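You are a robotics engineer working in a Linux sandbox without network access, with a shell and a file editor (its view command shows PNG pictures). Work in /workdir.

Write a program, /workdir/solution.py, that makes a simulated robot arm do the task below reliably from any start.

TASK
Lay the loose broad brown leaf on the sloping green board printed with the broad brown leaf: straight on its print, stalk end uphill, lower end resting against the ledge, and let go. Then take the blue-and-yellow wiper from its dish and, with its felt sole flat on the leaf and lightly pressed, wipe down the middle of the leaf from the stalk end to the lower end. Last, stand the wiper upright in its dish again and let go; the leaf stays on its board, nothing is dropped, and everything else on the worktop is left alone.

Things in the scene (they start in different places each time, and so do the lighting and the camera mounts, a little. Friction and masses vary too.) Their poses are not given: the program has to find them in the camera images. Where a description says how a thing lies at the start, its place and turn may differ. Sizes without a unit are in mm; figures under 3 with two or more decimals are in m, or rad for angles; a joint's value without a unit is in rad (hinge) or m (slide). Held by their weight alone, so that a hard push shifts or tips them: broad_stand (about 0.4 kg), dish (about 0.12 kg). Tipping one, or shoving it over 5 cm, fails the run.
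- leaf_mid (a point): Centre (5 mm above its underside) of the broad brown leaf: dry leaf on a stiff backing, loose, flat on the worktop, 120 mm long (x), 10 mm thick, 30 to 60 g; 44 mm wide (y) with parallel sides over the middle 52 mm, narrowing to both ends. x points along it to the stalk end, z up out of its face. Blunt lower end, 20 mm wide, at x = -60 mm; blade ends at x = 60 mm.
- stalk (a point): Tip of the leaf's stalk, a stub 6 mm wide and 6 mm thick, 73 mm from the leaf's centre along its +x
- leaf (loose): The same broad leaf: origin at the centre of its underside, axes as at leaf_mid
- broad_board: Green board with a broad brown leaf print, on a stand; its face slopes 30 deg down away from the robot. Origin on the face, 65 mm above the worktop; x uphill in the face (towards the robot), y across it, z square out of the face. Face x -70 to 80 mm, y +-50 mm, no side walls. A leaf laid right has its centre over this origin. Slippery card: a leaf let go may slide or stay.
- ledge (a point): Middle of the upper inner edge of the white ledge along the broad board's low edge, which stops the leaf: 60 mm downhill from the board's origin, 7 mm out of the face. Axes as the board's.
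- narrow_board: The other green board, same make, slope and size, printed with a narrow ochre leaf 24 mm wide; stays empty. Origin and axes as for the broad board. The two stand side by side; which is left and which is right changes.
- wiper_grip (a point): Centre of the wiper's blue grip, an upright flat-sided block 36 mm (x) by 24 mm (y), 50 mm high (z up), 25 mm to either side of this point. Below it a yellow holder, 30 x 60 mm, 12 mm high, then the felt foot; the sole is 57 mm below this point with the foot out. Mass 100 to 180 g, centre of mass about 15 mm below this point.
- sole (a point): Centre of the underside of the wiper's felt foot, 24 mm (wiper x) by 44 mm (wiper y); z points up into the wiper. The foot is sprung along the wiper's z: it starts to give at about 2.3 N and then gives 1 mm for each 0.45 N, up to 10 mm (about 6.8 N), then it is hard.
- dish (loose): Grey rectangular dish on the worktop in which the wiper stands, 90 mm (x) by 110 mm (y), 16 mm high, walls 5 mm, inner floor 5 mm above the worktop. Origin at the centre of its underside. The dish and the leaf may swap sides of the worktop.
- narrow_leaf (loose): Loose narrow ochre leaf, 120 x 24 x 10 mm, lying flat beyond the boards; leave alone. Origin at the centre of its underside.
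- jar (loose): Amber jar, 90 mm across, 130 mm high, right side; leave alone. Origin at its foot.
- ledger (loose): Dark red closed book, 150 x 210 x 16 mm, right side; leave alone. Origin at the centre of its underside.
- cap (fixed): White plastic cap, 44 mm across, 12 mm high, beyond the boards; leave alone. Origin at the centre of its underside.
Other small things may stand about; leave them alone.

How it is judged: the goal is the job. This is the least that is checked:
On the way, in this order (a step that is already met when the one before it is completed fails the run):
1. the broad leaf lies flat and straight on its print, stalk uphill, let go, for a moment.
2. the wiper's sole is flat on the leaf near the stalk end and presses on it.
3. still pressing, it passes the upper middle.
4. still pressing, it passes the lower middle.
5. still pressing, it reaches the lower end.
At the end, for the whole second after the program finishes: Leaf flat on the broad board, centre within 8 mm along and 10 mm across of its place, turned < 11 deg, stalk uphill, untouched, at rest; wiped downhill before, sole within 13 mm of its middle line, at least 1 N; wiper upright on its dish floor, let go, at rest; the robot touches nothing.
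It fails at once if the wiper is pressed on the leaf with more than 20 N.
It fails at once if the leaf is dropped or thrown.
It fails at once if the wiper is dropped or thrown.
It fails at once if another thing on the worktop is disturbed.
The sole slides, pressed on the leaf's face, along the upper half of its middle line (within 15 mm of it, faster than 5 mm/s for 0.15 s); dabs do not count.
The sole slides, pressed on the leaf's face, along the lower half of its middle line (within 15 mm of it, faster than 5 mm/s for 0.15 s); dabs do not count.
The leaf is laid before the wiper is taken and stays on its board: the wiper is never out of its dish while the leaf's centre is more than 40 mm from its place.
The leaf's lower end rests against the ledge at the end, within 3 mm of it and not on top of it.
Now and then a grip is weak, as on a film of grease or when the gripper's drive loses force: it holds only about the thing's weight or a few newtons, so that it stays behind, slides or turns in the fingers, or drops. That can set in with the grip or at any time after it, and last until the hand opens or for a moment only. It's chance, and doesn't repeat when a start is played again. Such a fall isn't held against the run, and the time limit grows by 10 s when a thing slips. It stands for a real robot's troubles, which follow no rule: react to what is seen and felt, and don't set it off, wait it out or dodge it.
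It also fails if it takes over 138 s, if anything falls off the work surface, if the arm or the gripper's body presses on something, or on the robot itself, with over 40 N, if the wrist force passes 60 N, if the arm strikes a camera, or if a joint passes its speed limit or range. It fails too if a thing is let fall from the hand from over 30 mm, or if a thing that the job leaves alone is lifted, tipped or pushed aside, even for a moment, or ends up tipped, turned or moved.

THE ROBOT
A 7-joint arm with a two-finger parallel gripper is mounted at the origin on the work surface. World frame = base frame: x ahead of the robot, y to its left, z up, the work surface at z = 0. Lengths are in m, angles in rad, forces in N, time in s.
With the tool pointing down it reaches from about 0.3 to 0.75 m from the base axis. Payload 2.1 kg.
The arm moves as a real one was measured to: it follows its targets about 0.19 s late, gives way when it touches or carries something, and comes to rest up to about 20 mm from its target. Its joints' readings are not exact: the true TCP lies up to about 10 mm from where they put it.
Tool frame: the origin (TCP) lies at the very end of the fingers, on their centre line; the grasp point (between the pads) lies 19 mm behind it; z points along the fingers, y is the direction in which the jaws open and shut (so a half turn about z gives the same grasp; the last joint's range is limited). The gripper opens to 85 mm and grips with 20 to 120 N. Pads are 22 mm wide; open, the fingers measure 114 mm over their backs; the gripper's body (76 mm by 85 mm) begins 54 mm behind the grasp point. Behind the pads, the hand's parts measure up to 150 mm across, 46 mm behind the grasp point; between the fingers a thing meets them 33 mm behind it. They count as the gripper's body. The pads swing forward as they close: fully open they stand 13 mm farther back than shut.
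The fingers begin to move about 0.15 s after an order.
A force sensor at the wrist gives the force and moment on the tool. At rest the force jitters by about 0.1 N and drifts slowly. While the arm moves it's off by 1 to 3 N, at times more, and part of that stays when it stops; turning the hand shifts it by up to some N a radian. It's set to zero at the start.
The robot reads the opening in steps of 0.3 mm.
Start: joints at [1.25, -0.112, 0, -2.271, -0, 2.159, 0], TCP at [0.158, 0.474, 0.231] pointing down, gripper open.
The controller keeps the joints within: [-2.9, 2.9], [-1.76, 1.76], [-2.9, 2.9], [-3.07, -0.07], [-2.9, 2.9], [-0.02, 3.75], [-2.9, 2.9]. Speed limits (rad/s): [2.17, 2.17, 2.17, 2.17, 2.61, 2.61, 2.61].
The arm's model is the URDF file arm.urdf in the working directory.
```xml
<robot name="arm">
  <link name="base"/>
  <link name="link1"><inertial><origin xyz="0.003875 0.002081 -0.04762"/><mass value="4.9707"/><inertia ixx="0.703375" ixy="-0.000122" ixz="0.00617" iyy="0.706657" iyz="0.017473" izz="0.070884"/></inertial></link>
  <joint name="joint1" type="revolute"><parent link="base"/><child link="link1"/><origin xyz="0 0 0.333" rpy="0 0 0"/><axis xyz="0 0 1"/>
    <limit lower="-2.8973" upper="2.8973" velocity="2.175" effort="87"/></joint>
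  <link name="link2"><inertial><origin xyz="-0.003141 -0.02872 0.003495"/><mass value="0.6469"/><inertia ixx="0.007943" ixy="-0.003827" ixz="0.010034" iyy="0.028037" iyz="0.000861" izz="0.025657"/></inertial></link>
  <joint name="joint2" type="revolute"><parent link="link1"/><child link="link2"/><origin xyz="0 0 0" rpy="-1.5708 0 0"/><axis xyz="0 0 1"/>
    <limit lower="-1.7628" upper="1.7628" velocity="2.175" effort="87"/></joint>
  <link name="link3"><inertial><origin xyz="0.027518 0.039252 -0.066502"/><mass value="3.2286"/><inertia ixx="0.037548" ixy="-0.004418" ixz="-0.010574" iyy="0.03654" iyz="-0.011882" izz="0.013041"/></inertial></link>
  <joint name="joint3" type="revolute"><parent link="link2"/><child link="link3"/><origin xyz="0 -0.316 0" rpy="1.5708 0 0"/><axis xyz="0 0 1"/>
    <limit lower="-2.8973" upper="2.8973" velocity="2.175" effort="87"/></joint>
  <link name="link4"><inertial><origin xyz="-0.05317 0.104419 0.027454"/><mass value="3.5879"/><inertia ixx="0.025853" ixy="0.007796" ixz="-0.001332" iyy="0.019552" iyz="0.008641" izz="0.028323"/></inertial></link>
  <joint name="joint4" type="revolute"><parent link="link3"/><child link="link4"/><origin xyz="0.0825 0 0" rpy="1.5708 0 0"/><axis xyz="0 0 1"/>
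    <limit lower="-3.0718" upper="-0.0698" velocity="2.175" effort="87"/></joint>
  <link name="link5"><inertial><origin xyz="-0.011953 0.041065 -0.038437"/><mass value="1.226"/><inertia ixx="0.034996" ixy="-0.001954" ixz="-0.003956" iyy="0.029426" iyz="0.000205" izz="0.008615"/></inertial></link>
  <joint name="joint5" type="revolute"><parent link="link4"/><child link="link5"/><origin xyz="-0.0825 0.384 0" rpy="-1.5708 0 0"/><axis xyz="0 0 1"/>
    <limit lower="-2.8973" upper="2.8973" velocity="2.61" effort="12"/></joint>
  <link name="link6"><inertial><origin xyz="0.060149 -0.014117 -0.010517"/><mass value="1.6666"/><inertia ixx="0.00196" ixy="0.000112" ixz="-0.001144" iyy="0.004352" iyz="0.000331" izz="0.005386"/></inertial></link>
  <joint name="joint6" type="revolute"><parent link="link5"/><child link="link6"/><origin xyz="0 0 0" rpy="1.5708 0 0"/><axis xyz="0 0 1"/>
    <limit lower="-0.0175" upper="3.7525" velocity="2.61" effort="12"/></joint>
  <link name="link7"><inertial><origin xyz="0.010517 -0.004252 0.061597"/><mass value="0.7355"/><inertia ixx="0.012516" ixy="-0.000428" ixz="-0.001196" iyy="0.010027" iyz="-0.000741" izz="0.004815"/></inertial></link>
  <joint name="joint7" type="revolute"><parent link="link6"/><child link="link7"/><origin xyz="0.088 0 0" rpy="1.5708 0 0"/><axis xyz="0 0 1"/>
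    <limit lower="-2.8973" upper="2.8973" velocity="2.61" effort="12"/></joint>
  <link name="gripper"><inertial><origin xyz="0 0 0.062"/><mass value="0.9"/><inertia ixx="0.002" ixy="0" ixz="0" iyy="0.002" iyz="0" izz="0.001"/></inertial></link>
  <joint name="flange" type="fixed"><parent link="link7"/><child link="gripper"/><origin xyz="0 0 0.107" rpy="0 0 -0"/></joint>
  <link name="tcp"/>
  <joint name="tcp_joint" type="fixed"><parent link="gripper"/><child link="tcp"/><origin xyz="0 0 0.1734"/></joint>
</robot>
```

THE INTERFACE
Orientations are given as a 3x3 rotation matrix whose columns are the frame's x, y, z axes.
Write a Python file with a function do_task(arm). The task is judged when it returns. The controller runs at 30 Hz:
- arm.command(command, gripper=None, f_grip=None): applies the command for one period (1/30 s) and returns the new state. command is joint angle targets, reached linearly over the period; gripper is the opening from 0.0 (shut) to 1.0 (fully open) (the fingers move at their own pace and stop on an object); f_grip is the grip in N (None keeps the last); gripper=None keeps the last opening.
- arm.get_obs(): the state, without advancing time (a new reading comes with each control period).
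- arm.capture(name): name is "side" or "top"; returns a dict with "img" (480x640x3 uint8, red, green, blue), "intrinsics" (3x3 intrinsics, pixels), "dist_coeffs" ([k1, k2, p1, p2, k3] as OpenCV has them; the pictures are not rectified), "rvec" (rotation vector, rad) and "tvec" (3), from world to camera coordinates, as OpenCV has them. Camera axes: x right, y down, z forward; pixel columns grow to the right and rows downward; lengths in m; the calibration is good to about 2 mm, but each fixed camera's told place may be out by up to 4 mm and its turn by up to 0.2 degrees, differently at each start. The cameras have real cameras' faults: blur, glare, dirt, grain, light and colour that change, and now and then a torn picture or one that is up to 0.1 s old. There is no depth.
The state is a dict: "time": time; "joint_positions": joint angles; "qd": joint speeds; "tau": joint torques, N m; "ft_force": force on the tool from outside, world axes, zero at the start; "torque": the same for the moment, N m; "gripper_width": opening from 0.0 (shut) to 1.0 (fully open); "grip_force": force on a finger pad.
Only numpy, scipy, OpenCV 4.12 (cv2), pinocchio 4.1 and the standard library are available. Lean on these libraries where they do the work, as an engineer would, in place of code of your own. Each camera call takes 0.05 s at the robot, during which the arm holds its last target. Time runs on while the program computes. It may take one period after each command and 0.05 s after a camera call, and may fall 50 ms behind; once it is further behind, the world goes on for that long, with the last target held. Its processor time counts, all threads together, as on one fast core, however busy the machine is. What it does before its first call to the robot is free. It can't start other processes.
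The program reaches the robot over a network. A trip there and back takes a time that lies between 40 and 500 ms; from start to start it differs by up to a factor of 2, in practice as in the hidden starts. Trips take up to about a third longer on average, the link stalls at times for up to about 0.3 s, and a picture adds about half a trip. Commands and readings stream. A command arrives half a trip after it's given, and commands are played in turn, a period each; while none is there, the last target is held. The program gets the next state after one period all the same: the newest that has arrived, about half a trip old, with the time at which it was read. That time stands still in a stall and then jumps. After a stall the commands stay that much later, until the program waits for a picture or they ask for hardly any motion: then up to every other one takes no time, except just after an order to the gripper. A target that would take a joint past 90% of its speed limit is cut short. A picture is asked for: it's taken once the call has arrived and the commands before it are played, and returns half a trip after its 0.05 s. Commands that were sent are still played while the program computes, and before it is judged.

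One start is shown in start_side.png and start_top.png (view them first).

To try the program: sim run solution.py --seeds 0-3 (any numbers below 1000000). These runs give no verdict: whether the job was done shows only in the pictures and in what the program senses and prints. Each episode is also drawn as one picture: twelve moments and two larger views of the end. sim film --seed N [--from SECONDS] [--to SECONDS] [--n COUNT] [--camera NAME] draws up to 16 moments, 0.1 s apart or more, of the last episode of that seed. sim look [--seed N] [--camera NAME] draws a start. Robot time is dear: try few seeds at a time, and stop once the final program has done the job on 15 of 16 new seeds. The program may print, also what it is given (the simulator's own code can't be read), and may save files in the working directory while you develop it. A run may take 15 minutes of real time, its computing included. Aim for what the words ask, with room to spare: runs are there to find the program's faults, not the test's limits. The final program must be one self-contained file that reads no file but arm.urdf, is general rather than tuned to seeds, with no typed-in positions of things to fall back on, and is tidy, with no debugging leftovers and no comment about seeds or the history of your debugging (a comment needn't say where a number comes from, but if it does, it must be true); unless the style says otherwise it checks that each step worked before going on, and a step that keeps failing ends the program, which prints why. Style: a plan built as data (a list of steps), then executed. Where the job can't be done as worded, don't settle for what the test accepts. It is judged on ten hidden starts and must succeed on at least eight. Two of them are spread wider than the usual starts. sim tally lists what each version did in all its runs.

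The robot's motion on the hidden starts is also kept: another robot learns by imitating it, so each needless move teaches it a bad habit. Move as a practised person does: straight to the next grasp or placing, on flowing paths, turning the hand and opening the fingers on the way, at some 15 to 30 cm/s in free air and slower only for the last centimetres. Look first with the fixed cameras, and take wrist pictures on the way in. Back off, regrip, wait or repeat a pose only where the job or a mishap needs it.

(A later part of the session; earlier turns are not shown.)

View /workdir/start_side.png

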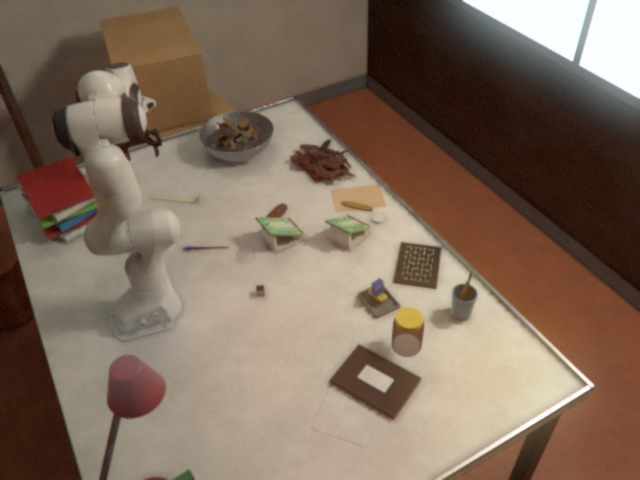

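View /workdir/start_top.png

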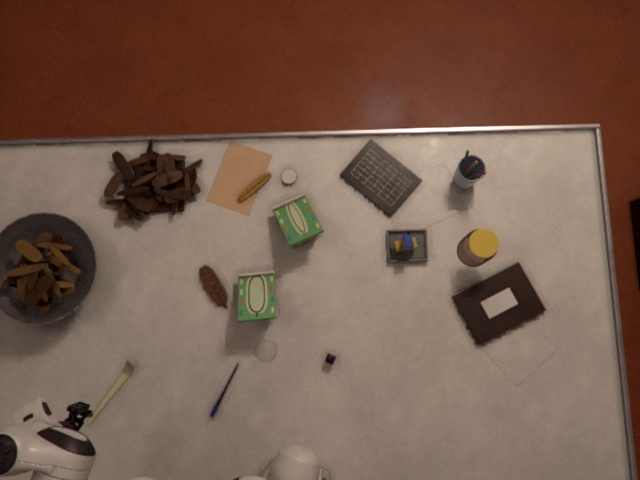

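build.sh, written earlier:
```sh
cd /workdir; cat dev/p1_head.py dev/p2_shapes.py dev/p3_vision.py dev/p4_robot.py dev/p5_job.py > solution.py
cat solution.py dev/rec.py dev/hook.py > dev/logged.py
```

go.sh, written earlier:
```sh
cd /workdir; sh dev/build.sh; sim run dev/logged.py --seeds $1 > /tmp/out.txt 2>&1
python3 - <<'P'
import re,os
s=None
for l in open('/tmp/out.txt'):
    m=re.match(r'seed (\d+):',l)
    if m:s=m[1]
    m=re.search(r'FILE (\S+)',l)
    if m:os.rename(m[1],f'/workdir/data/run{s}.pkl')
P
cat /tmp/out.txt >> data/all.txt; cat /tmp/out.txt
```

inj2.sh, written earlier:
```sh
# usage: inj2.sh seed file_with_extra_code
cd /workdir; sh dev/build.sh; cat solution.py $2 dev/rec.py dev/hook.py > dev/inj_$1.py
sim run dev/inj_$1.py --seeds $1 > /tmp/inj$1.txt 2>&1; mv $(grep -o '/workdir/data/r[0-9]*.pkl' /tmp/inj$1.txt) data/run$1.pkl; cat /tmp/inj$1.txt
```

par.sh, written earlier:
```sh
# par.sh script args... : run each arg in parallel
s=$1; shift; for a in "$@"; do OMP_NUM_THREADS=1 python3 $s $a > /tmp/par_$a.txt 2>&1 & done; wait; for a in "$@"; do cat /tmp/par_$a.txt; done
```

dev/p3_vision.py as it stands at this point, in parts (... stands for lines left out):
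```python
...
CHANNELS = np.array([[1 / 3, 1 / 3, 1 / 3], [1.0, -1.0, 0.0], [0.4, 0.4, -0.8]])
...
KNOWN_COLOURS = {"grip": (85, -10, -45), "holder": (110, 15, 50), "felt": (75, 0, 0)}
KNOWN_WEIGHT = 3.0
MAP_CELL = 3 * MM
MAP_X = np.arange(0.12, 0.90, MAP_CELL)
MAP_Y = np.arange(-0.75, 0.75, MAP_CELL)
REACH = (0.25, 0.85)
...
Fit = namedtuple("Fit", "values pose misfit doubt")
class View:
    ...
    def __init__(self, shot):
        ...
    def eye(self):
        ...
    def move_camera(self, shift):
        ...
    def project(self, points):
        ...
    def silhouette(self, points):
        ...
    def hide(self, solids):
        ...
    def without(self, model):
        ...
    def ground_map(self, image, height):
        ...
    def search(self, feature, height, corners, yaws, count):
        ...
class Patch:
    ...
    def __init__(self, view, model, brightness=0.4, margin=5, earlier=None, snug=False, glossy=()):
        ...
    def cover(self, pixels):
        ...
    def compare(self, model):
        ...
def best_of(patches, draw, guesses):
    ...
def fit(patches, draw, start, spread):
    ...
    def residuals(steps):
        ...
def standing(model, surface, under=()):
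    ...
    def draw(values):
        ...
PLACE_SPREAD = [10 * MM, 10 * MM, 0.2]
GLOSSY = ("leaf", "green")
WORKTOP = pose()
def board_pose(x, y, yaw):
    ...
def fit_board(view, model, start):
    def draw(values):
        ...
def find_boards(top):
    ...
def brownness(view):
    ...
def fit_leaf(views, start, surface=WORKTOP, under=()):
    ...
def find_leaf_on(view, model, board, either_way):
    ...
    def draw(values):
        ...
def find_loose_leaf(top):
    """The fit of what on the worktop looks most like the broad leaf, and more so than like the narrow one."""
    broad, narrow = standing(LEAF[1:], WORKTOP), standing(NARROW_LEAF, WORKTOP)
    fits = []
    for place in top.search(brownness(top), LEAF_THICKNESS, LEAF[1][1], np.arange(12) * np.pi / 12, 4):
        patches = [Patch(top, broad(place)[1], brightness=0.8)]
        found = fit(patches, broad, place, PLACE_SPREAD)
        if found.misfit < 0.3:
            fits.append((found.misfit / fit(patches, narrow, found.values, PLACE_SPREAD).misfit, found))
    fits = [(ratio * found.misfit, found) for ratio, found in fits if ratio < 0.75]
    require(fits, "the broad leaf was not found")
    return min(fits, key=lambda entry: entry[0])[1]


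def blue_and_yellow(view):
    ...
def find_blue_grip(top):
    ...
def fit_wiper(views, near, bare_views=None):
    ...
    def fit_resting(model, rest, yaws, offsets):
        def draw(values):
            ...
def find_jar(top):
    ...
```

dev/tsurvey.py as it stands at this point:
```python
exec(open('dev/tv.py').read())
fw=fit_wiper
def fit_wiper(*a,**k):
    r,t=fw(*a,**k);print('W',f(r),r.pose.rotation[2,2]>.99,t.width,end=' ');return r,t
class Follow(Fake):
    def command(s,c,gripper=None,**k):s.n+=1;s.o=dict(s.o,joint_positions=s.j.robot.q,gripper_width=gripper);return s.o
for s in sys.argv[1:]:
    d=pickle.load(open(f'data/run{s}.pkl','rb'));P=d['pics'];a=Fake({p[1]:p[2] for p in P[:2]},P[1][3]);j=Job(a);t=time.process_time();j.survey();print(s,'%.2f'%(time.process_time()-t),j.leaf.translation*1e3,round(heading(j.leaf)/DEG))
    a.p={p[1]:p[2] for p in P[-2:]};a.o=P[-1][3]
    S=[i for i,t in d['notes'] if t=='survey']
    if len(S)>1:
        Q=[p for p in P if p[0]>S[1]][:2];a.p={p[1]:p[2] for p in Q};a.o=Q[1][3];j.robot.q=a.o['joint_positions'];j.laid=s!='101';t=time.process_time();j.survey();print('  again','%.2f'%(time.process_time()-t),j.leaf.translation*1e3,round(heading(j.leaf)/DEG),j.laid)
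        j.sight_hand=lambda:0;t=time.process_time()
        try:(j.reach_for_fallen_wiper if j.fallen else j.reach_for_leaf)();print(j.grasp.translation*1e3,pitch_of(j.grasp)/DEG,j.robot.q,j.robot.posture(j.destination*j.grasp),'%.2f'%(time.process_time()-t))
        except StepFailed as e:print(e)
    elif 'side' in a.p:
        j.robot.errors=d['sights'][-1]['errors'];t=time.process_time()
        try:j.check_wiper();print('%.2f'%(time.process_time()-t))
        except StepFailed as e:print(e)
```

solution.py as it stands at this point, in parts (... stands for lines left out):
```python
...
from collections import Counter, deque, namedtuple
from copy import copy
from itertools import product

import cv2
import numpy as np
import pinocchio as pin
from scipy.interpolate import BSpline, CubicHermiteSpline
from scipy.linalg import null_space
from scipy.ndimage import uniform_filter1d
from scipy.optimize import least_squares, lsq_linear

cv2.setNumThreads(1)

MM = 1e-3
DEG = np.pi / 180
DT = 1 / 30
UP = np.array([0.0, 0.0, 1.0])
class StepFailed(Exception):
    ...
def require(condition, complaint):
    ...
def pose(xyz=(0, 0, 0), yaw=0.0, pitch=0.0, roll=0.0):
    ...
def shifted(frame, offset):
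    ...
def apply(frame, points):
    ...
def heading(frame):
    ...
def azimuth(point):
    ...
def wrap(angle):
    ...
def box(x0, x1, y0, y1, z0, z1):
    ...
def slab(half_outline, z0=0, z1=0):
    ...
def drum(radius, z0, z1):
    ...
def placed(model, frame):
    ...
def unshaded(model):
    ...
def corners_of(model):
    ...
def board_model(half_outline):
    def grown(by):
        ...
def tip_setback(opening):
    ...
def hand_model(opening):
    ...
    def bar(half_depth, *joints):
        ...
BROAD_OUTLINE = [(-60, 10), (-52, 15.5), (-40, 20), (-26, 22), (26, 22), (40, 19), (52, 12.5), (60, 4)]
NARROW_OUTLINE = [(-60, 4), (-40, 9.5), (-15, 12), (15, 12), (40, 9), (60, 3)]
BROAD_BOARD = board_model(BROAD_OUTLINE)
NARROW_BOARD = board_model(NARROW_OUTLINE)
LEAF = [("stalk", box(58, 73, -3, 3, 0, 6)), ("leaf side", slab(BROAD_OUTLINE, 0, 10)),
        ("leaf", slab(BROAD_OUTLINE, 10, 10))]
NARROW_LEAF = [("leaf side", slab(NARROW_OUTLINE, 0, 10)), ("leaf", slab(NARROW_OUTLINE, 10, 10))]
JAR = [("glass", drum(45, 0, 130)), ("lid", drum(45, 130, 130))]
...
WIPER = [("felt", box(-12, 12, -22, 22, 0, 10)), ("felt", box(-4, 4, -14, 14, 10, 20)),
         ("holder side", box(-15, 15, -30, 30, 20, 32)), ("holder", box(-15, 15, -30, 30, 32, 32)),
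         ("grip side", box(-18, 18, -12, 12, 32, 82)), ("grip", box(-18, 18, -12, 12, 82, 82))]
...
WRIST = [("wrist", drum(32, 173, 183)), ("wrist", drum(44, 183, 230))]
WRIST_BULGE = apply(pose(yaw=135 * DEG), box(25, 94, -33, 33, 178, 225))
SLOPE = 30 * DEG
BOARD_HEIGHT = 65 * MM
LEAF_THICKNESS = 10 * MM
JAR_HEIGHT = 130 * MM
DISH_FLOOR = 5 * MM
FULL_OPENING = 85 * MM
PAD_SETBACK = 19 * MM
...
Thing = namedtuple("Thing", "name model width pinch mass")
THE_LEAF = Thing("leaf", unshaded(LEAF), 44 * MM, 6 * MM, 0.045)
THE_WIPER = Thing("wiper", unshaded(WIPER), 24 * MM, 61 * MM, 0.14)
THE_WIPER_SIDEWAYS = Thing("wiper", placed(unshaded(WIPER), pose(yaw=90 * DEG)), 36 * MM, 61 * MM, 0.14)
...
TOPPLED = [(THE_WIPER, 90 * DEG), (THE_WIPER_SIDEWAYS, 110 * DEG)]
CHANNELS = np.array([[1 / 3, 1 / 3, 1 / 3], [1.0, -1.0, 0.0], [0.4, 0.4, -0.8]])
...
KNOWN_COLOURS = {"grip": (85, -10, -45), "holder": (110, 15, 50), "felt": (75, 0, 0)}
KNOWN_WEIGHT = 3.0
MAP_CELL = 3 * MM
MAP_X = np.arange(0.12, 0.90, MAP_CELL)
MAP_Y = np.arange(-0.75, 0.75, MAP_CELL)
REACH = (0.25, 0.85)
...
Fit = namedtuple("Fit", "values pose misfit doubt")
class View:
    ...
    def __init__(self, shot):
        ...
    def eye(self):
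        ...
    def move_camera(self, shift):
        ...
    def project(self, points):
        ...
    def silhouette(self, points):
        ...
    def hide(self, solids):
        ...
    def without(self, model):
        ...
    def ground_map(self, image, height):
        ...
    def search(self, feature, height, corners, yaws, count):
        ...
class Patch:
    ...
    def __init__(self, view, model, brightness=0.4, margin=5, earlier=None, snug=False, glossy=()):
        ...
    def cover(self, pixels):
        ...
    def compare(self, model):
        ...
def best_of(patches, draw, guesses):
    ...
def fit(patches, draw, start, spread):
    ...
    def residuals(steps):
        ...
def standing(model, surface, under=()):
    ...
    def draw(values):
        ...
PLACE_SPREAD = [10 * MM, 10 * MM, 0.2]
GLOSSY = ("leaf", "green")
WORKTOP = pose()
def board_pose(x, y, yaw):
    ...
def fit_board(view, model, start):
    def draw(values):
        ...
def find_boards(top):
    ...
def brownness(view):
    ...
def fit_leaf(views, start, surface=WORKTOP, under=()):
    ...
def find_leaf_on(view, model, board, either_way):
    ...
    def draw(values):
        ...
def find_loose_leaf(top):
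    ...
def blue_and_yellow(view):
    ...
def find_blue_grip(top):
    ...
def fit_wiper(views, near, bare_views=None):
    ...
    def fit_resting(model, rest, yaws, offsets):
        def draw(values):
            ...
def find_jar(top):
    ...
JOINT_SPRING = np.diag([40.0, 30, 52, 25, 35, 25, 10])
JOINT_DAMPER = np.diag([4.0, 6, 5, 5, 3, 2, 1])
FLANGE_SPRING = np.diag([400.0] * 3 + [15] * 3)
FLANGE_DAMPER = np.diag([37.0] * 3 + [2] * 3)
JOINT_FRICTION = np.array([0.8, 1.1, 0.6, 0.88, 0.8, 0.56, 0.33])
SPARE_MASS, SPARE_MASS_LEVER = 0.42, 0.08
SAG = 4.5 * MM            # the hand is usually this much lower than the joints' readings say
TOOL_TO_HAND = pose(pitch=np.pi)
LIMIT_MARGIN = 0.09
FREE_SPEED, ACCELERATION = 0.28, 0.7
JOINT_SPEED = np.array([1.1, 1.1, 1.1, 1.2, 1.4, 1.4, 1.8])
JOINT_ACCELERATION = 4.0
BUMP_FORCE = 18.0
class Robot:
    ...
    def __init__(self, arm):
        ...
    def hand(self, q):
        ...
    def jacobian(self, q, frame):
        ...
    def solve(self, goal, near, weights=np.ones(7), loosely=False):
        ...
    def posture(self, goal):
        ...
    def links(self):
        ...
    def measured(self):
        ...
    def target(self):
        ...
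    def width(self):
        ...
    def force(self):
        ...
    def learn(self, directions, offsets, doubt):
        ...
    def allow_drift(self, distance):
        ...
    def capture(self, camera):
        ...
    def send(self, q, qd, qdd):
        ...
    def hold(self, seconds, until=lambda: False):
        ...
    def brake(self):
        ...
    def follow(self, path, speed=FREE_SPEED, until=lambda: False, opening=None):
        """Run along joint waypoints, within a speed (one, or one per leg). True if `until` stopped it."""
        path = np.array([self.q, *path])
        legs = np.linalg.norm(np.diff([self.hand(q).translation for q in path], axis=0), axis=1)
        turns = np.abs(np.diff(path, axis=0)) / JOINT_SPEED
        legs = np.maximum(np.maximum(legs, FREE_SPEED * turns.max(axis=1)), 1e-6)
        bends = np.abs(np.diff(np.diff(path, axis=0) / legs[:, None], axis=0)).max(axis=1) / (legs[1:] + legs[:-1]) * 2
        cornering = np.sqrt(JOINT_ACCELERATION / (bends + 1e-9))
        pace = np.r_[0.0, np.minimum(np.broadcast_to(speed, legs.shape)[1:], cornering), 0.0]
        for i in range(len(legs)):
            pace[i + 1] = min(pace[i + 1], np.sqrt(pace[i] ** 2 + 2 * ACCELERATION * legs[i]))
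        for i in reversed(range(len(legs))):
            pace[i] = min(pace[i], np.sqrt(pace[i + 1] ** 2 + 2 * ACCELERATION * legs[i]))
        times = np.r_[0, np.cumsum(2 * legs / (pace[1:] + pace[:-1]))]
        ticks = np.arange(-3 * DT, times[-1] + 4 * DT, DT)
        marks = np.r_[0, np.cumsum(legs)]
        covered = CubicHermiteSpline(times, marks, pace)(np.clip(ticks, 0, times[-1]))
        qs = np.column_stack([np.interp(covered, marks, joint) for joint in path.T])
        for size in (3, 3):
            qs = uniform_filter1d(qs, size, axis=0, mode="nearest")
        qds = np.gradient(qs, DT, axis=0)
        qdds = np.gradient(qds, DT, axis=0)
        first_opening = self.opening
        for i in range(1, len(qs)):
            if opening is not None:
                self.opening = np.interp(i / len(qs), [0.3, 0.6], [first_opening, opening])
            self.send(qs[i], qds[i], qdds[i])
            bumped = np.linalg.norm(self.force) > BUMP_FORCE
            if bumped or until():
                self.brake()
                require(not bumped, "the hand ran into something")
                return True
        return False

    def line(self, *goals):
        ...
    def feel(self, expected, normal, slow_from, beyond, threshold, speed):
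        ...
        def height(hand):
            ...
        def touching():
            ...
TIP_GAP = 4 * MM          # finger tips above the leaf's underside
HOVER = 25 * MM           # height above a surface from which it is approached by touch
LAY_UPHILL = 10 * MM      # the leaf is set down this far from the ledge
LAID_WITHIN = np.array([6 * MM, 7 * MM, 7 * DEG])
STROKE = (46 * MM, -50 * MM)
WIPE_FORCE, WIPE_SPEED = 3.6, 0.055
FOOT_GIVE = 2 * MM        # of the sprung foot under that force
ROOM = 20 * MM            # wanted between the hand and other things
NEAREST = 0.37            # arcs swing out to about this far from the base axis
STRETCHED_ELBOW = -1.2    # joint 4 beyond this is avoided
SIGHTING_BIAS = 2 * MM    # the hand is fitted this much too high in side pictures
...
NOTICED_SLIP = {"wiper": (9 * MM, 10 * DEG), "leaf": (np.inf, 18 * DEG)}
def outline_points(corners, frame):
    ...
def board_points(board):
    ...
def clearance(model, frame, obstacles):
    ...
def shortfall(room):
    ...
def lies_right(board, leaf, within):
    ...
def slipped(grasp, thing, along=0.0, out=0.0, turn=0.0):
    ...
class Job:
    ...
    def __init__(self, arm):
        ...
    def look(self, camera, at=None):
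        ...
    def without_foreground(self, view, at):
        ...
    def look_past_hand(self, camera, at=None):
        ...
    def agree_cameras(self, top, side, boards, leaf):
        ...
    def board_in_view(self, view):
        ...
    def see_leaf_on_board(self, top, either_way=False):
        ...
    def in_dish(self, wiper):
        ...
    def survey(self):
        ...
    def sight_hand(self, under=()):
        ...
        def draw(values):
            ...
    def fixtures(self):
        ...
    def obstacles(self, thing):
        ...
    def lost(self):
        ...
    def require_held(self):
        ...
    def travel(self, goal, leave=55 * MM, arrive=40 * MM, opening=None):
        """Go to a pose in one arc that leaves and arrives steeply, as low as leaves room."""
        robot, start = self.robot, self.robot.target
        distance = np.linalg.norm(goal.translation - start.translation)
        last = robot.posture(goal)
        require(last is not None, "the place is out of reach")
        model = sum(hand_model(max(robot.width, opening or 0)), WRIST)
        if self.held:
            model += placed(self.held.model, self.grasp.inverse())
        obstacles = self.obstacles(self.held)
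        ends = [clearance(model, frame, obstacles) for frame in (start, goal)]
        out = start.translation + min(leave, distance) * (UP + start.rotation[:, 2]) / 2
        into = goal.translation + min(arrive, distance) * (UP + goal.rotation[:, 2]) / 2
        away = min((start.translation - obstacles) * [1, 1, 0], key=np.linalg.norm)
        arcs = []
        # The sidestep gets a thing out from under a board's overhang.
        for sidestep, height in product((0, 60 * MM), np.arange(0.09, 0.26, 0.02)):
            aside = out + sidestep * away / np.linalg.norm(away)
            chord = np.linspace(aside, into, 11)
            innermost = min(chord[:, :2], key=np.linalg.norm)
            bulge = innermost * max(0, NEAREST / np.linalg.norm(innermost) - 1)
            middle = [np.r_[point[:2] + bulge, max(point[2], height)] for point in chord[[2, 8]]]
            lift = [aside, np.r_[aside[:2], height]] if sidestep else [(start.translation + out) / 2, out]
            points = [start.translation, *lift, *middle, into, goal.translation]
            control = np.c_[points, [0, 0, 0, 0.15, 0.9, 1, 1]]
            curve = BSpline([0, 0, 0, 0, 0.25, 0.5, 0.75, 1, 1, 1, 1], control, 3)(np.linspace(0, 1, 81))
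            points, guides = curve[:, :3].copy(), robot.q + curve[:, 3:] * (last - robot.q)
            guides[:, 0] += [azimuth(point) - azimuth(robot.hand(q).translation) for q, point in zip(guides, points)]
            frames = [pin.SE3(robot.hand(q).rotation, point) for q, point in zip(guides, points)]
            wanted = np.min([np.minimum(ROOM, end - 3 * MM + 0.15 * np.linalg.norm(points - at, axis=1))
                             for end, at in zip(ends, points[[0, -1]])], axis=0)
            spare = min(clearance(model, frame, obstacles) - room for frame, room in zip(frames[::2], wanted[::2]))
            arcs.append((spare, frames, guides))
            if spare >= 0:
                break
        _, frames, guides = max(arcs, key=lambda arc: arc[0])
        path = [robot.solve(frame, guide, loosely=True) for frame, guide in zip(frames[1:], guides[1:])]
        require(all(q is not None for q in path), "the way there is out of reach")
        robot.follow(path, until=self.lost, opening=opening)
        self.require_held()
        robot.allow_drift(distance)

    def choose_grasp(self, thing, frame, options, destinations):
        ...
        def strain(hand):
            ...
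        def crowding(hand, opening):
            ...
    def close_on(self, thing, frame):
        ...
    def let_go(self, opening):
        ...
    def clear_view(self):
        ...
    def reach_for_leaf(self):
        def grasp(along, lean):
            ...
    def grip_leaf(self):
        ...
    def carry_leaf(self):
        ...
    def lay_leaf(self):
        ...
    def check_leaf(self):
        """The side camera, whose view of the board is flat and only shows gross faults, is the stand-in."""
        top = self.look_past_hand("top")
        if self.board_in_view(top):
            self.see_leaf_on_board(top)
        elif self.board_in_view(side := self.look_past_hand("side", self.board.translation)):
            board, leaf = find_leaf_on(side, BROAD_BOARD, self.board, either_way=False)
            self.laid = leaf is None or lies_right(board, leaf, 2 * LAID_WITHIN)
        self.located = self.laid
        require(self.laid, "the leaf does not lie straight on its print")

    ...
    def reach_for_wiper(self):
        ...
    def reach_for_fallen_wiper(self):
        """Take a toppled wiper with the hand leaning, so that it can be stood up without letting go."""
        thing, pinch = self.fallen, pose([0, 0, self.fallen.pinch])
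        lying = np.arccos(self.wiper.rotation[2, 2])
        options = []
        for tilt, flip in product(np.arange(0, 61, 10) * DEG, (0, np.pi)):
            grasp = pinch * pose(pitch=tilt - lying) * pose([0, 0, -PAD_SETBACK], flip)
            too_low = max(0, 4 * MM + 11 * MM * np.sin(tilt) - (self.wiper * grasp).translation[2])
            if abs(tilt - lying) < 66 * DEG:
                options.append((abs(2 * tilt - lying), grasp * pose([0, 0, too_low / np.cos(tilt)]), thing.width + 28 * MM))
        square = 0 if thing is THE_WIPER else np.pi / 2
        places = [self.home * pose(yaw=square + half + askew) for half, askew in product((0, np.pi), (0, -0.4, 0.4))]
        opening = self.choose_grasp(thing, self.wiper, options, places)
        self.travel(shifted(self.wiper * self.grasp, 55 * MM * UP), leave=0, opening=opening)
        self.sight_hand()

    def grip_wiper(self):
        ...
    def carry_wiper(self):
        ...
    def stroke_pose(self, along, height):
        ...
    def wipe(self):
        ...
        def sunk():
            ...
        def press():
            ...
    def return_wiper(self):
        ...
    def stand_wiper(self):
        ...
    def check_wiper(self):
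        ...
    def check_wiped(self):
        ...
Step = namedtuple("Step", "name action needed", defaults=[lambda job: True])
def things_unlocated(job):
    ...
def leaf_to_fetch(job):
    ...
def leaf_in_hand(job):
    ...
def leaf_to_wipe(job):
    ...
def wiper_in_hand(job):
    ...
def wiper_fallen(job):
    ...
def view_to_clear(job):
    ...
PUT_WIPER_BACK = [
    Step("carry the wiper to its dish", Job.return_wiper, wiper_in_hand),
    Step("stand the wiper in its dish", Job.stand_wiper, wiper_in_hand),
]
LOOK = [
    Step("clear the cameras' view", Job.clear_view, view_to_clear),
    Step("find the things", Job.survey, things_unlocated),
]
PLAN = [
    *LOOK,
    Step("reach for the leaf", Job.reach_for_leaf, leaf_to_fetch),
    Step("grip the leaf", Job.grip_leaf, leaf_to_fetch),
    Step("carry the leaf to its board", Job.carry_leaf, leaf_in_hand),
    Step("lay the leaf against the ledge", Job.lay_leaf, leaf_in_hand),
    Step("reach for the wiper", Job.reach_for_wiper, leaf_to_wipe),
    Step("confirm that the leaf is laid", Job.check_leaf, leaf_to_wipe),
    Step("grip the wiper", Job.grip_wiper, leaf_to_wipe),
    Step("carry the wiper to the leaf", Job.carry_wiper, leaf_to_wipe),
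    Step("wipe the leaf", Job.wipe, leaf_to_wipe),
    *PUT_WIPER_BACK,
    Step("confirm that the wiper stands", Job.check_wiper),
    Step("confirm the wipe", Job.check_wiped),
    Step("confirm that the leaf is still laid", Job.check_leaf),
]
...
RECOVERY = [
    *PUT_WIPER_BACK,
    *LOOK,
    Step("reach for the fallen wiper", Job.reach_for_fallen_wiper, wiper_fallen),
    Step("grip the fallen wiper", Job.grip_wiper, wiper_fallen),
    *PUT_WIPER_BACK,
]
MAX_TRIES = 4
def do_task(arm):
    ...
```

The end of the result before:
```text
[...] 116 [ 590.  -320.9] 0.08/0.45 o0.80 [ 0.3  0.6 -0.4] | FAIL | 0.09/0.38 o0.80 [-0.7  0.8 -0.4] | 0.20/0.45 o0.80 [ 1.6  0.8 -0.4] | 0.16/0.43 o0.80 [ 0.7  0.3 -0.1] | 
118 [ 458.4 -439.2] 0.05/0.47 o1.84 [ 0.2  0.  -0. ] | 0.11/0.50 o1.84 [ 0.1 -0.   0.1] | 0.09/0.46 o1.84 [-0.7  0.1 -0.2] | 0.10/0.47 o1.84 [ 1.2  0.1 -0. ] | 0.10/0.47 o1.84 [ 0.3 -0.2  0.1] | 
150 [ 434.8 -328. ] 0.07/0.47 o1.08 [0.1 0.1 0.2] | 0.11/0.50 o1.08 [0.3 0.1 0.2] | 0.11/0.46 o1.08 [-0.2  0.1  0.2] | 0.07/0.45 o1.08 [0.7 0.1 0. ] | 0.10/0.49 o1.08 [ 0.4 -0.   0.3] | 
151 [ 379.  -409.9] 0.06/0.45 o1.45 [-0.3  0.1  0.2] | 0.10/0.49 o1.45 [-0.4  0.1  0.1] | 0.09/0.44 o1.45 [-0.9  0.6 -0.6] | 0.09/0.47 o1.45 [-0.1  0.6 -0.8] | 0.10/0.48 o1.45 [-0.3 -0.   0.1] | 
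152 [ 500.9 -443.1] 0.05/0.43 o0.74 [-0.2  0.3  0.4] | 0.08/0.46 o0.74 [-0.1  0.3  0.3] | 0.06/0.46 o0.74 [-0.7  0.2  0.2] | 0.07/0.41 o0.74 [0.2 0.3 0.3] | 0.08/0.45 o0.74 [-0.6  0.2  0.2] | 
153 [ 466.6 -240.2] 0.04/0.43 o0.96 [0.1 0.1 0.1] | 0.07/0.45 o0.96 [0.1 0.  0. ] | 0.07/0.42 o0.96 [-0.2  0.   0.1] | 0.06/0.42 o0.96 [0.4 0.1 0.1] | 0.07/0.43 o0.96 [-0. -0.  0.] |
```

```bash
cd /workdir && sed -i 's/np.arange(12) \* np.pi \/ 12, 4):/np.arange(12) * np.pi \/ 12, 7):/; s/if ratio < 0.75\]/if ratio < 0.62]/' dev/p3_vision.py && sh dev/build.sh; sh dev/par.sh dev/tloose.py 1 2 3 4 5 6 101 105 107 109 110 111 112 116 118 150 151 152 153 | sed 's/\[[^]]*\] |/|/g'; sed -i 's/pitch_of(j.grasp)\/DEG,//' dev/tsurvey.py; sh dev/par.sh dev/tsurvey.py 101 110 111 152 153
```

```text
1 [ 461.8 -238.3] 0.08/0.47 o0.63 | 0.11/0.49 o0.63 | 0.13/0.48 o0.63 | 0.10/0.46 o0.63 | 0.10/0.48 o0.63 | 
2 [ 564.9 -356.3] 0.09/0.47 o1.59 | 0.11/0.49 o1.59 | 0.13/0.51 o1.59 | 0.10/0.42 o1.59 | 0.11/0.50 o1.59 | 
3 [550.9 212. ] 0.09/0.49 o0.81 | 0.13/0.53 o0.80 | 0.12/0.53 o0.80 | 0.12/0.47 o0.80 | 0.12/0.49 o0.80 | 
4 [ 479.9 -374.6] 0.06/0.47 o0.81 | 0.09/0.50 o0.81 | 0.08/0.47 o0.81 | 0.08/0.48 o0.81 | 0.09/0.49 o0.81 | 
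5 [467.8 352.2] 0.07/0.48 o0.71 | 0.12/0.51 o0.71 | 0.07/0.49 o0.71 | 0.12/0.46 o0.71 | 0.11/0.47 o0.71 | 
6 [ 477.2 -235.3] 0.05/0.43 o0.73 | 0.08/0.45 o0.73 | 0.06/0.45 o0.73 | 0.07/0.40 o0.73 | 0.07/0.41 o0.73 | 
101 [ 357.5 -399. ] 0.08/0.46 o0.77 | 0.16/0.50 o0.77 | 0.11/0.46 o0.77 | 0.13/0.44 o0.77 | 0.12/0.45 o0.77 | 
105 [ 435.4 -405.9] 0.06/0.48 o1.33 | 0.12/0.51 o1.33 | 0.10/0.46 o1.33 | 0.08/0.48 o1.33 | 0.11/0.50 o1.33 | 
107 [508.3 256.4] 0.04/0.40 o0.77 | 0.07/0.40 o0.77 | 0.07/0.36 o0.77 | 0.07/0.42 o0.77 | 0.07/0.35 o0.77 | 
109 [519. 418.] 0.04/0.43 o0.80 | 0.09/0.47 o0.80 | 0.08/0.44 o0.80 | 0.07/0.41 o0.80 | 0.09/0.43 o0.80 | 
110 [407.3 266.6] 0.05/0.42 o0.75 | 0.09/0.45 o0.75 | 0.07/0.42 o0.75 | 0.07/0.42 o0.75 | 0.08/0.42 o0.75 | 
111 [ 505.9 -313.4] 0.05/0.43 o0.75 | 0.08/0.46 o0.75 | 0.07/0.44 o0.75 | 0.07/0.43 o0.75 | 0.08/0.45 o0.75 | 
112 [585.5 237.7] 0.13/0.56 o0.79 | 0.17/0.59 o0.79 | 0.18/0.59 o0.79 | 0.14/0.51 o0.79 | 0.16/0.56 o0.78 | 
116 [ 590.  -320.9] 0.08/0.45 o0.73 | 0.19/0.48 o0.73 | 0.09/0.38 o0.73 | 0.20/0.45 o0.73 | 0.16/0.43 o0.73 | 
118 [ 458.4 -439.2] 0.05/0.47 o0.82 | 0.11/0.50 o0.73 | 0.09/0.46 o0.82 | 0.10/0.47 o0.73 | 0.10/0.47 o0.82 | 
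150 [ 434.8 -328. ] 0.07/0.47 o0.77 | 0.11/0.50 o0.77 | 0.11/0.46 o0.77 | 0.07/0.45 o0.77 | 0.10/0.49 o0.77 | 
151 [ 379.  -409.9] 0.06/0.45 o0.74 | 0.10/0.49 o0.74 | 0.09/0.44 o0.74 | 0.09/0.47 o0.70 | 0.10/0.48 o0.74 | 
152 [ 500.9 -443.1] 0.05/0.43 o0.74 | 0.08/0.46 o0.74 | 0.06/0.46 o0.74 | 0.07/0.41 o0.74 | 0.08/0.45 o0.74 | 
153 [ 466.6 -240.2] 0.04/0.43 o0.77 | 0.07/0.45 o0.77 | 0.07/0.42 o0.77 | 0.06/0.42 o0.77 | 0.07/0.43 o0.77 | 
W [388.2 375.7 176. ] 0.071 True 0.024 101 0.43 [ 357.5 -399.     0. ] 61
W [388.2 375.7 175.9] 0.050 True 0.024   again 0.83 [ 505.2 -235.2    0. ] 100 False
[-9.   0.   1.9] [-0.4  0.4 -0.  -2.2 -0.   2.6  0.9] [-0.2  0.9 -0.  -1.2 -0.1  1.5 -0.2] 0.03
W [ 543.  -397.3  180. ] 0.145 True 0.024 110 0.40 [407.3 266.6   0. ] -59
W [ 511.8 -237.9  177.5] 0.223 False 0.024   again 0.56 [611.9 -14.5  65.4] -180 True
[ 6.9  0.  55.2] [-0.4  0.3 -0.  -2.4  2.1  2.9 -2.4] [-0.7  0.5  0.  -2.1  1.8  2.6  0.8] 0.07
W [413.4 371.1 200.9] 0.107 True 0.024 111 0.47 [ 505.9 -313.4    0. ] 60
W [503.6 253.5 201.2] 0.094 True 0.024   again 0.61 [589.1 142.8  64.4] -177 True
[-14.6   0.   48.8] [ 0.   0.2  0.4 -2.4 -2.8  2.8  2.8] [ 0.8  0.3  0.  -2.4 -2.4  2.6  2.8] 0.28
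W [583.3 323.8 179.5] 0.126 True 0.024 152 0.42 [ 500.9 -443.1    0. ] 154
W [583.4 323.8 179.7] 0.083 True 0.024   again 0.62 [ 580.  -198.2   65.6] -168 False
[0.  0.  1.9] [-0.3  0.9 -0.  -1.1 -0.1  1.5 -0.5] [-0.2  0.9 -0.  -1.1 -0.1  1.5 -0.2] 0.03
W [469.3 318.8 139.3] 0.106 True 0.024 153 0.47 [ 466.6 -240.2    0. ] 157
W [469.4 318.8 139.6] 0.082 True 0.024   again 0.58 [467.9 126.2  65. ] -174 True
[0.  0.  1.9] [ 0.2  0.5  0.  -1.8  0.1  1.8  0.1] [ 0.2  0.5  0.  -1.8  0.1  1.8  0.1] 0.02
```

```bash
cd /workdir && sed -i 's/if ratio < 0.62\]/if ratio < 0.58]/' dev/p3_vision.py && sh dev/inj2.sh 153 dev/x_turn.py
```

```text
seed 153: ran (46.89 s, 1.77 s of it while the program computed)
  peaks (forces smoothed over 0.04 s; joint_speed as a share of its limit): {'wrist_N': 12.05, 'joint_speed': 0.69}
  printed:
      0.0 survey    WIPER [469.3 318.8 139.3] 0.106 up
       board [467.6 125.   65. ] leaf [ 466.6 -240.2    0. ] 157 wiper [469.3 318.8   5. ] 139 shift [-3.4 -5.9  0. ]
      1.6 reach_for_leaf    grasp [0.  0.  1.9] 0 76.0
       sight [2.3 0. ] 0.102 e [-1.1  2.  -4.3] track [-0.  -0.   0.4]
      5.8 grip_leaf    feel -0.1 [-0.6 -1.1 -0.1]
      8.7 carry_leaf    sight [ 3.5 -1.1 -2.4] 0.091    sight [ 3.6 -0.5 -4.3  3.3  0.3] 0.088 e [-4.   3.6 -3.9] track [ 0.  -0.6  1.1]
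     11.9 lay_leaf    feel 0.8 [0.7 0.6 0.8]
     15.0 reach_for_wiper    grasp [ 0.  0. 42.] 0 56.0
     16.7 check_leaf    LEAF [-0.4 -1.5  0.2] board moved [ 0.1 -0.  -0.1]
     17.5 grip_wiper  19.1 carry_wiper    sight [-0.4 -2.3 -3.6] 0.161    sight [-0.  -1.4  1.4  3.9 18.1] 0.137 e [-4.6  3.1 -4.4] track [ 0.4 -1.7  0.6]
    Could not carry the wiper to the leaf: the wiper has turned in the fingers.
     21.6 return_wiper    sight [-5.6 -2.7  0.2] 0.194    sight [-4.7 -1.6  0.5  2.1  2.3] 0.193 e [-4.7  0.6 -6. ] track [-0.6 -0.3  0.3]
     24.2 stand_wiper    feel 0.5 [-1.1  0.5  0.4]
     27.6 reach_for_wiper    grasp [ 0.  0. 42.] 0 56.0
     28.8 check_leaf    LEAF [-0.5 -1.7  0.2] board moved [ 0.1 -0.  -0. ]
     29.6 grip_wiper  31.4 carry_wiper    sight [ 2.4  2.  -1.5] 0.102    sight [ 2.5  2.2 -1.7  0.3 -0.7] 0.102 e [-4.3  3.  -3.8] track [ 0.4 -1.9  0.8]
     33.9 wipe    feel 1.3 [-1.1  2.7  1.3]
     37.7 return_wiper    sight [-2.1 -2.3 -1.2] 0.146    sight [-1.2 -0.9 -0.5  2.6  1.9] 0.145 e [-5.1  0.4 -5.6] track [-0.6 -0.2  0.6]
     40.2 stand_wiper    feel -0.4 [-1.7  0.7 -0.4]
     43.7 check_wiper    WIPER [468.4 316.4 147.4] 0.102 up
     44.6 check_wiped  44.6 check_leaf    LEAF [-0.3 -1.5  0.2] board moved [-0. -0. -0.]
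    The leaf is laid and wiped, and the wiper is back in its dish.
     45.4 FILE /workdir/data/r8982211280.pkl
seed 153 drawn, picture: /workdir/pics/film_35_153.png
1 run
```

```bash
cd /workdir && python3 - <<'P'
p='dev/p5_job.py';s=open(p).read()
s=s.replace('''"""The side camera, whose view of the board is flat and only shows gross faults, is the stand-in."""''','''"""If the arm hides the board from above, the side view stands in; it only shows gross faults."""''')
s=s.replace('''                options.append((abs(2 * tilt - lying), grasp * pose([0, 0, too_low / np.cos(tilt)]), thing.width + 28 * MM))
''','''                raised = grasp * pose([0, 0, too_low / np.cos(tilt)])
                options.append((abs(2 * tilt - lying), raised, thing.width + 28 * MM))
''')
s=s.replace("""            control = np.c_[points, [0, 0, 0, 0.15, 0.9, 1, 1]]
""","""            control = np.c_[points, [0, 0, 0, 0.15, 0.9, 1, 1]]  # the last column: how far the posture has changed
""")
open(p,'w').write(s)
p='dev/p4_robot.py';s=open(p).read()
s=s.replace("""        bends = np.abs(np.diff(np.diff(path, axis=0) / legs[:, None], axis=0)).max(axis=1) / (legs[1:] + legs[:-1]) * 2
""","""        slopes = np.diff(path, axis=0) / legs[:, None]
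        bends = 2 * np.abs(np.diff(slopes, axis=0)).max(axis=1) / (legs[1:] + legs[:-1])
""").replace("""        for size in (3, 3):
            qs = uniform_filter1d(qs, size, axis=0, mode="nearest")
""","""        qs = convolve1d(qs, np.array([1, 2, 3, 2, 1]) / 9, axis=0, mode="nearest")
""")
open(p,'w').write(s)
p='dev/p1_head.py';s=open(p).read()
s=s.replace("uniform_filter1d","convolve1d")
open(p,'w').write(s)
P
sh dev/build.sh; awk 'length>120{print FILENAME": "FNR": "length}' solution.py; python3 - <<'P'
import ast,re
s=open('/workdir/solution.py').read();t=ast.parse(s)
names=set()
for n in ast.walk(t):
    if isinstance(n,(ast.FunctionDef,ast.ClassDef)):names.add(n.name)
    if isinstance(n,ast.Name) and isinstance(n.ctx,ast.Store):names.add(n.id)
    if isinstance(n,ast.Attribute) and isinstance(n.ctx,ast.Store):names.add(n.attr)
    if isinstance(n,ast.alias):names.add(n.asname or n.name)
    if isinstance(n,ast.arg):names.add(n.arg)
print([n for n in names if len(re.findall(r'\b'+n+r'\b',s))<2])
P
OMP_NUM_THREADS=1 python3 dev/mc.py 6 | grep -v "carry_leaf -4"; sh dev/go.sh 200-203
```

```text
['do_task']
7 [ 0.63  0.1   0.49 -0.39  0.62  0.38] T24 v1.01 acc5 q7 1.64 carry_leaf 9  [0 8 76] [-7 24 56] reach_for_wiper+13 j4
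18 [ 0.6  -0.15  0.33  0.26  0.58 -0.41] T23 v1.07 acc6 q7 2.84 carry_leaf 25  [0 0 76] [-7 24 56] reach_for_wiper+13 j4
52 [ 0.61 -0.11  0.36  0.35  0.36 -0.2 ] T28 v0.95 acc6 q7 2.84 carry_leaf 2  [0 0 76] [-5 16 56] return_wiper+26 j4
[[23.9   0.82  5.57]
 [25.93  0.91  6.38]
 [30.9   1.07  6.96]]
seed 200: ran (33.47 s, 1.4 s of it while the program computed)
  peaks (forces smoothed over 0.04 s; joint_speed as a share of its limit): {'wrist_N': 11.36, 'joint_speed': 0.69}
  printed:
      0.0 survey    WIPER [ 630.9 -275.1  140. ] 0.149 up
       board [440.6  84.   65. ] leaf [476.9 208.7   0. ] -37 wiper [ 630.9 -275.1    5. ] 140 shift [6.8 8.  0. ]
      1.4 reach_for_leaf    grasp [0.  0.  1.9] 0 68.0
       sight [ 6.  -1.5] 0.060 e [-4.7  4.3 -4.6] track [ 0.5 -1.1  0.4]
      4.2 grip_leaf    feel 0.0 [0.  0.7 0. ]
      6.9 carry_leaf    sight [ 1.8 -0.7  7.2] 0.076    sight [ 1.8  0.8  7.2  3.9 -0.2] 0.074 e [-4.7  4.9 -4.2] track [ 0.3 -1.6  1.1]
     10.2 lay_leaf    feel 0.2 [-0.1  2.9  0.2]
     13.3 reach_for_wiper    grasp [ 0.  0. 42.] 0 56.0
     15.6 check_leaf    LEAF [-0.3  2.7  0.5] board moved [-0.5 -0.1  0.2]
     16.3 grip_wiper  17.9 carry_wiper    sight [ 1.1  0.5 -1.7] 0.095    sight [ 1.1  1.1 -1.   1.9  3.1] 0.094 e [-5.1  5.7 -3.6] track [ 0.2 -0.   1. ]
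     20.8 wipe    feel 2.8 [-1.   2.9  2.8]
     24.4 return_wiper    sight [-1.3 -1.6 -1.9] 0.137    sight [-1.9 -2.7  0.2 -2.4  4.5] 0.133 e [-4.6  4.9 -4.5] track [-1.5 -0.8  0.8]
     27.3 stand_wiper    feel 2.7 [-0.1  2.1  2.7]
     30.6 check_wiper    WIPER [ 633.3 -275.7  145.1] 0.073 up
     31.4 check_wiped  31.4 check_leaf    LEAF [0.  2.8 0.3] board moved [0.1 0.  0.1]
    The leaf is laid and wiped, and the wiper is back in its dish.
     32.0 FILE /workdir/data/r9058159770.pkl
seed 201: ran (37.98 s, 1.35 s of it while the program computed)
  peaks (forces smoothed over 0.04 s; joint_speed as a share of its limit): {'wrist_N': 13.03, 'joint_speed': 0.69}
  printed:
      0.0 survey    WIPER [ 394.4 -331.4  170.2] 0.089 up
       board [504.8  58.4  65. ] leaf [526.9 202.9   0. ] 70 wiper [ 394.4 -331.4    5. ] 170 shift [4.  2.4 0. ]
      1.7 reach_for_leaf    grasp [0.  0.  1.9] 0 76.0
       sight [ 5.2 -1.8] 0.086 e [-4.3  3.5 -4.8] track [ 0.1 -1.5  0.4]
      5.0 grip_leaf    feel 0.3 [ 0.1 -0.2  0.3]
      8.5 carry_leaf    sight [0.4 2.5 3.1] 0.105    sight [ 0.7  3.5  1.   3.5 -1.6] 0.103 e [-2.4  5.3 -4.4] track [ 0.1 -1.8  1.1]
     11.7 lay_leaf    feel 0.7 [0.2 1.5 0.7]
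     15.2 reach_for_wiper    grasp [ 0.  0. 42.] 0 56.0
     17.5 check_leaf    LEAF [ 0.5 -1.1 -0.1] board moved [ 0.1 -0.3 -0.1]
     18.5 grip_wiper  20.3 carry_wiper    sight [ 0.5  1.6 -0.5] 0.102    sight [0.7 2.1 0.2 0.8 3.1] 0.102 e [-1.7  6.  -3.5] track [-0.2 -0.3  1. ]
     23.5 wipe    feel 1.5 [-0.7  0.8  1.5]
     27.5 return_wiper    sight [ 1.  -0.3 -1.7] 0.117    sight [ -0.2  -1.2  -2.6 -10.3  -4.4] 0.099 e [ 0.6  5.1 -4.2] track [-0.4  0.   0.4]
     31.1 stand_wiper    feel 5.1 [-0.2  0.   5.1]
     34.6 check_wiper    WIPER [ 395.7 -323.8  167.8] 0.074 up
     35.6 check_wiped  35.6 check_leaf    LEAF [ 0.2 -0.7 -0.4] board moved [-0.3  0.   0. ]
    The leaf is laid and wiped, and the wiper is back in its dish.
     36.5 FILE /workdir/data/r9061100606.pkl
seed 202: ran (36.41 s, 1.38 s of it while the program computed)
  peaks (forces smoothed over 0.04 s; joint_speed as a share of its limit): {'wrist_N': 8.98, 'joint_speed': 0.69}
  printed:
      0.0 survey    WIPER [539.2 341.7 130.2] 0.161 up
       board [631.    8.7  65. ] leaf [ 380.7 -427.1    0. ] 22 wiper [539.2 341.7   5. ] 130 shift [2.5 4.6 0. ]
      1.4 reach_for_leaf    grasp [-0.8  0.   3.4] 8 76.0
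       sight [5.6 2.7] 0.072 e [-0.2  6.1 -3. ] track [-0.1  0.6  0.7]
      6.1 grip_leaf    feel 1.5 [1.5 0.7 1.7]
      9.0 carry_leaf    sight [-2.3 -1.   4.6] 0.057    sight [-1.9  0.8  3.1  4.1 -1.8] 0.053 e [-0.6  5.5 -5.3] track [-1.  -0.2  1.1]
     12.4 lay_leaf    feel 2.7 [-0.8  1.7  2.6]
     15.7 reach_for_wiper    grasp [-7.7  0.  43.6] 24 56.0
     17.9 check_leaf    LEAF [-0.7  2.2  0. ] board moved [-1.  -0.1 -0.9]
     18.6 grip_wiper  20.2 carry_wiper    sight [ 0.3 -1.1  2.6] 0.059    sight [ 0.4 -0.7  0.4  1.1 -5.9] 0.057 e [-1.3  5.4 -6. ] track [-0.5 -2.1  0.6]
     23.1 wipe    feel 2.3 [-1.7  1.8  1.8]
     27.0 return_wiper    sight [-3.8 -1.9  2.8] 0.053    sight [-4.4 -2.3  0.8 -0.5 -3.5] 0.052 e [-1.   3.1 -7.2] track [-0.3 -0.7  0.8]
     30.0 stand_wiper    feel -2.1 [-0.2  0.8 -2.4]
     33.5 check_wiper    WIPER [541.1 335.9 133.2] 0.108 up
     34.2 check_wiped  34.2 check_leaf    LEAF [-0.7  1.9  0.1] board moved [-2.3  0.  -0.6]
    The leaf is laid and wiped, and the wiper is back in its dish.
     35.0 FILE /workdir/data/r9057379578.pkl
seed 203: ran (37.43 s, 1.41 s of it while the program computed)
  peaks (forces smoothed over 0.04 s; joint_speed as a share of its limit): {'wrist_N': 9.79, 'joint_speed': 0.56}
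  printed:
      0.0 survey    WIPER [ 500.2 -232.9  181. ] 0.096 up
       board [587.6 -21.6  65. ] leaf [594.2 353.4   0. ] -161 wiper [ 500.2 -232.9    5. ] -179 shift [ 4.8 -5.4  0. ]
      1.8 reach_for_leaf    grasp [0.  0.  1.9] 0 76.0
       sight [ 5.8 -1.1] 0.113 e [-4.2  4.3 -4.5] track [ 0.2 -2.8  0.6]
      5.2 grip_leaf    feel 0.9 [ 0.  -0.2  0.9]
      8.4 carry_leaf    sight [ 3.6  1.8 -3.3] 0.084    sight [ 3.7  2.  -2.6  0.5  0.9] 0.084 e [-2.4  8.5 -3.8] track [-0.6 -2.1  1.5]
     11.5 lay_leaf    feel -0.1 [-0.3 -0.5 -0.1]
     15.2 reach_for_wiper    grasp [-5.2  0.  42.7] 16 56.0
     17.3 check_leaf    LEAF [-1.4 -2.7  0.6] board moved [-2.3  0.2  0.4]
     18.4 grip_wiper  20.1 carry_wiper    sight [ 2.  -0.8 -2.9] 0.068    sight [ 2.  -1.1 -2.5 -1.   0.1] 0.067 e [-3.8  9.2 -4. ] track [-0.3 -0.7  0.5]
     22.9 wipe    feel 1.3 [-1.4  0.4  1. ]
     27.2 return_wiper    sight [ 0.3 -1.   0.5] 0.087    sight [-0.3 -1.1  2.2 -3.5  1.2] 0.084 e [-3.4  8.8 -4.3] track [-0.   0.  -0.3]
     30.3 stand_wiper    feel -0.4 [-0.7  0.  -0.6]
     33.9 check_wiper    WIPER [ 501.6 -226.5  180.2] 0.076 up
     35.0 check_wiped  35.0 check_leaf    LEAF [-1.3 -3.  -0.1] board moved [-2.7  0.3  0.4]
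    The leaf is laid and wiped, and the wiper is back in its dish.
     35.9 FILE /workdir/data/r9056802666.pkl
seed 200 drawn, picture: /workdir/pics/film_39_200.png
seed 201 drawn, picture: /workdir/pics/film_39_201.png
seed 202 drawn, picture: /workdir/pics/film_39_202.png
seed 203 drawn, picture: /workdir/pics/film_39_203.png
4 run
```

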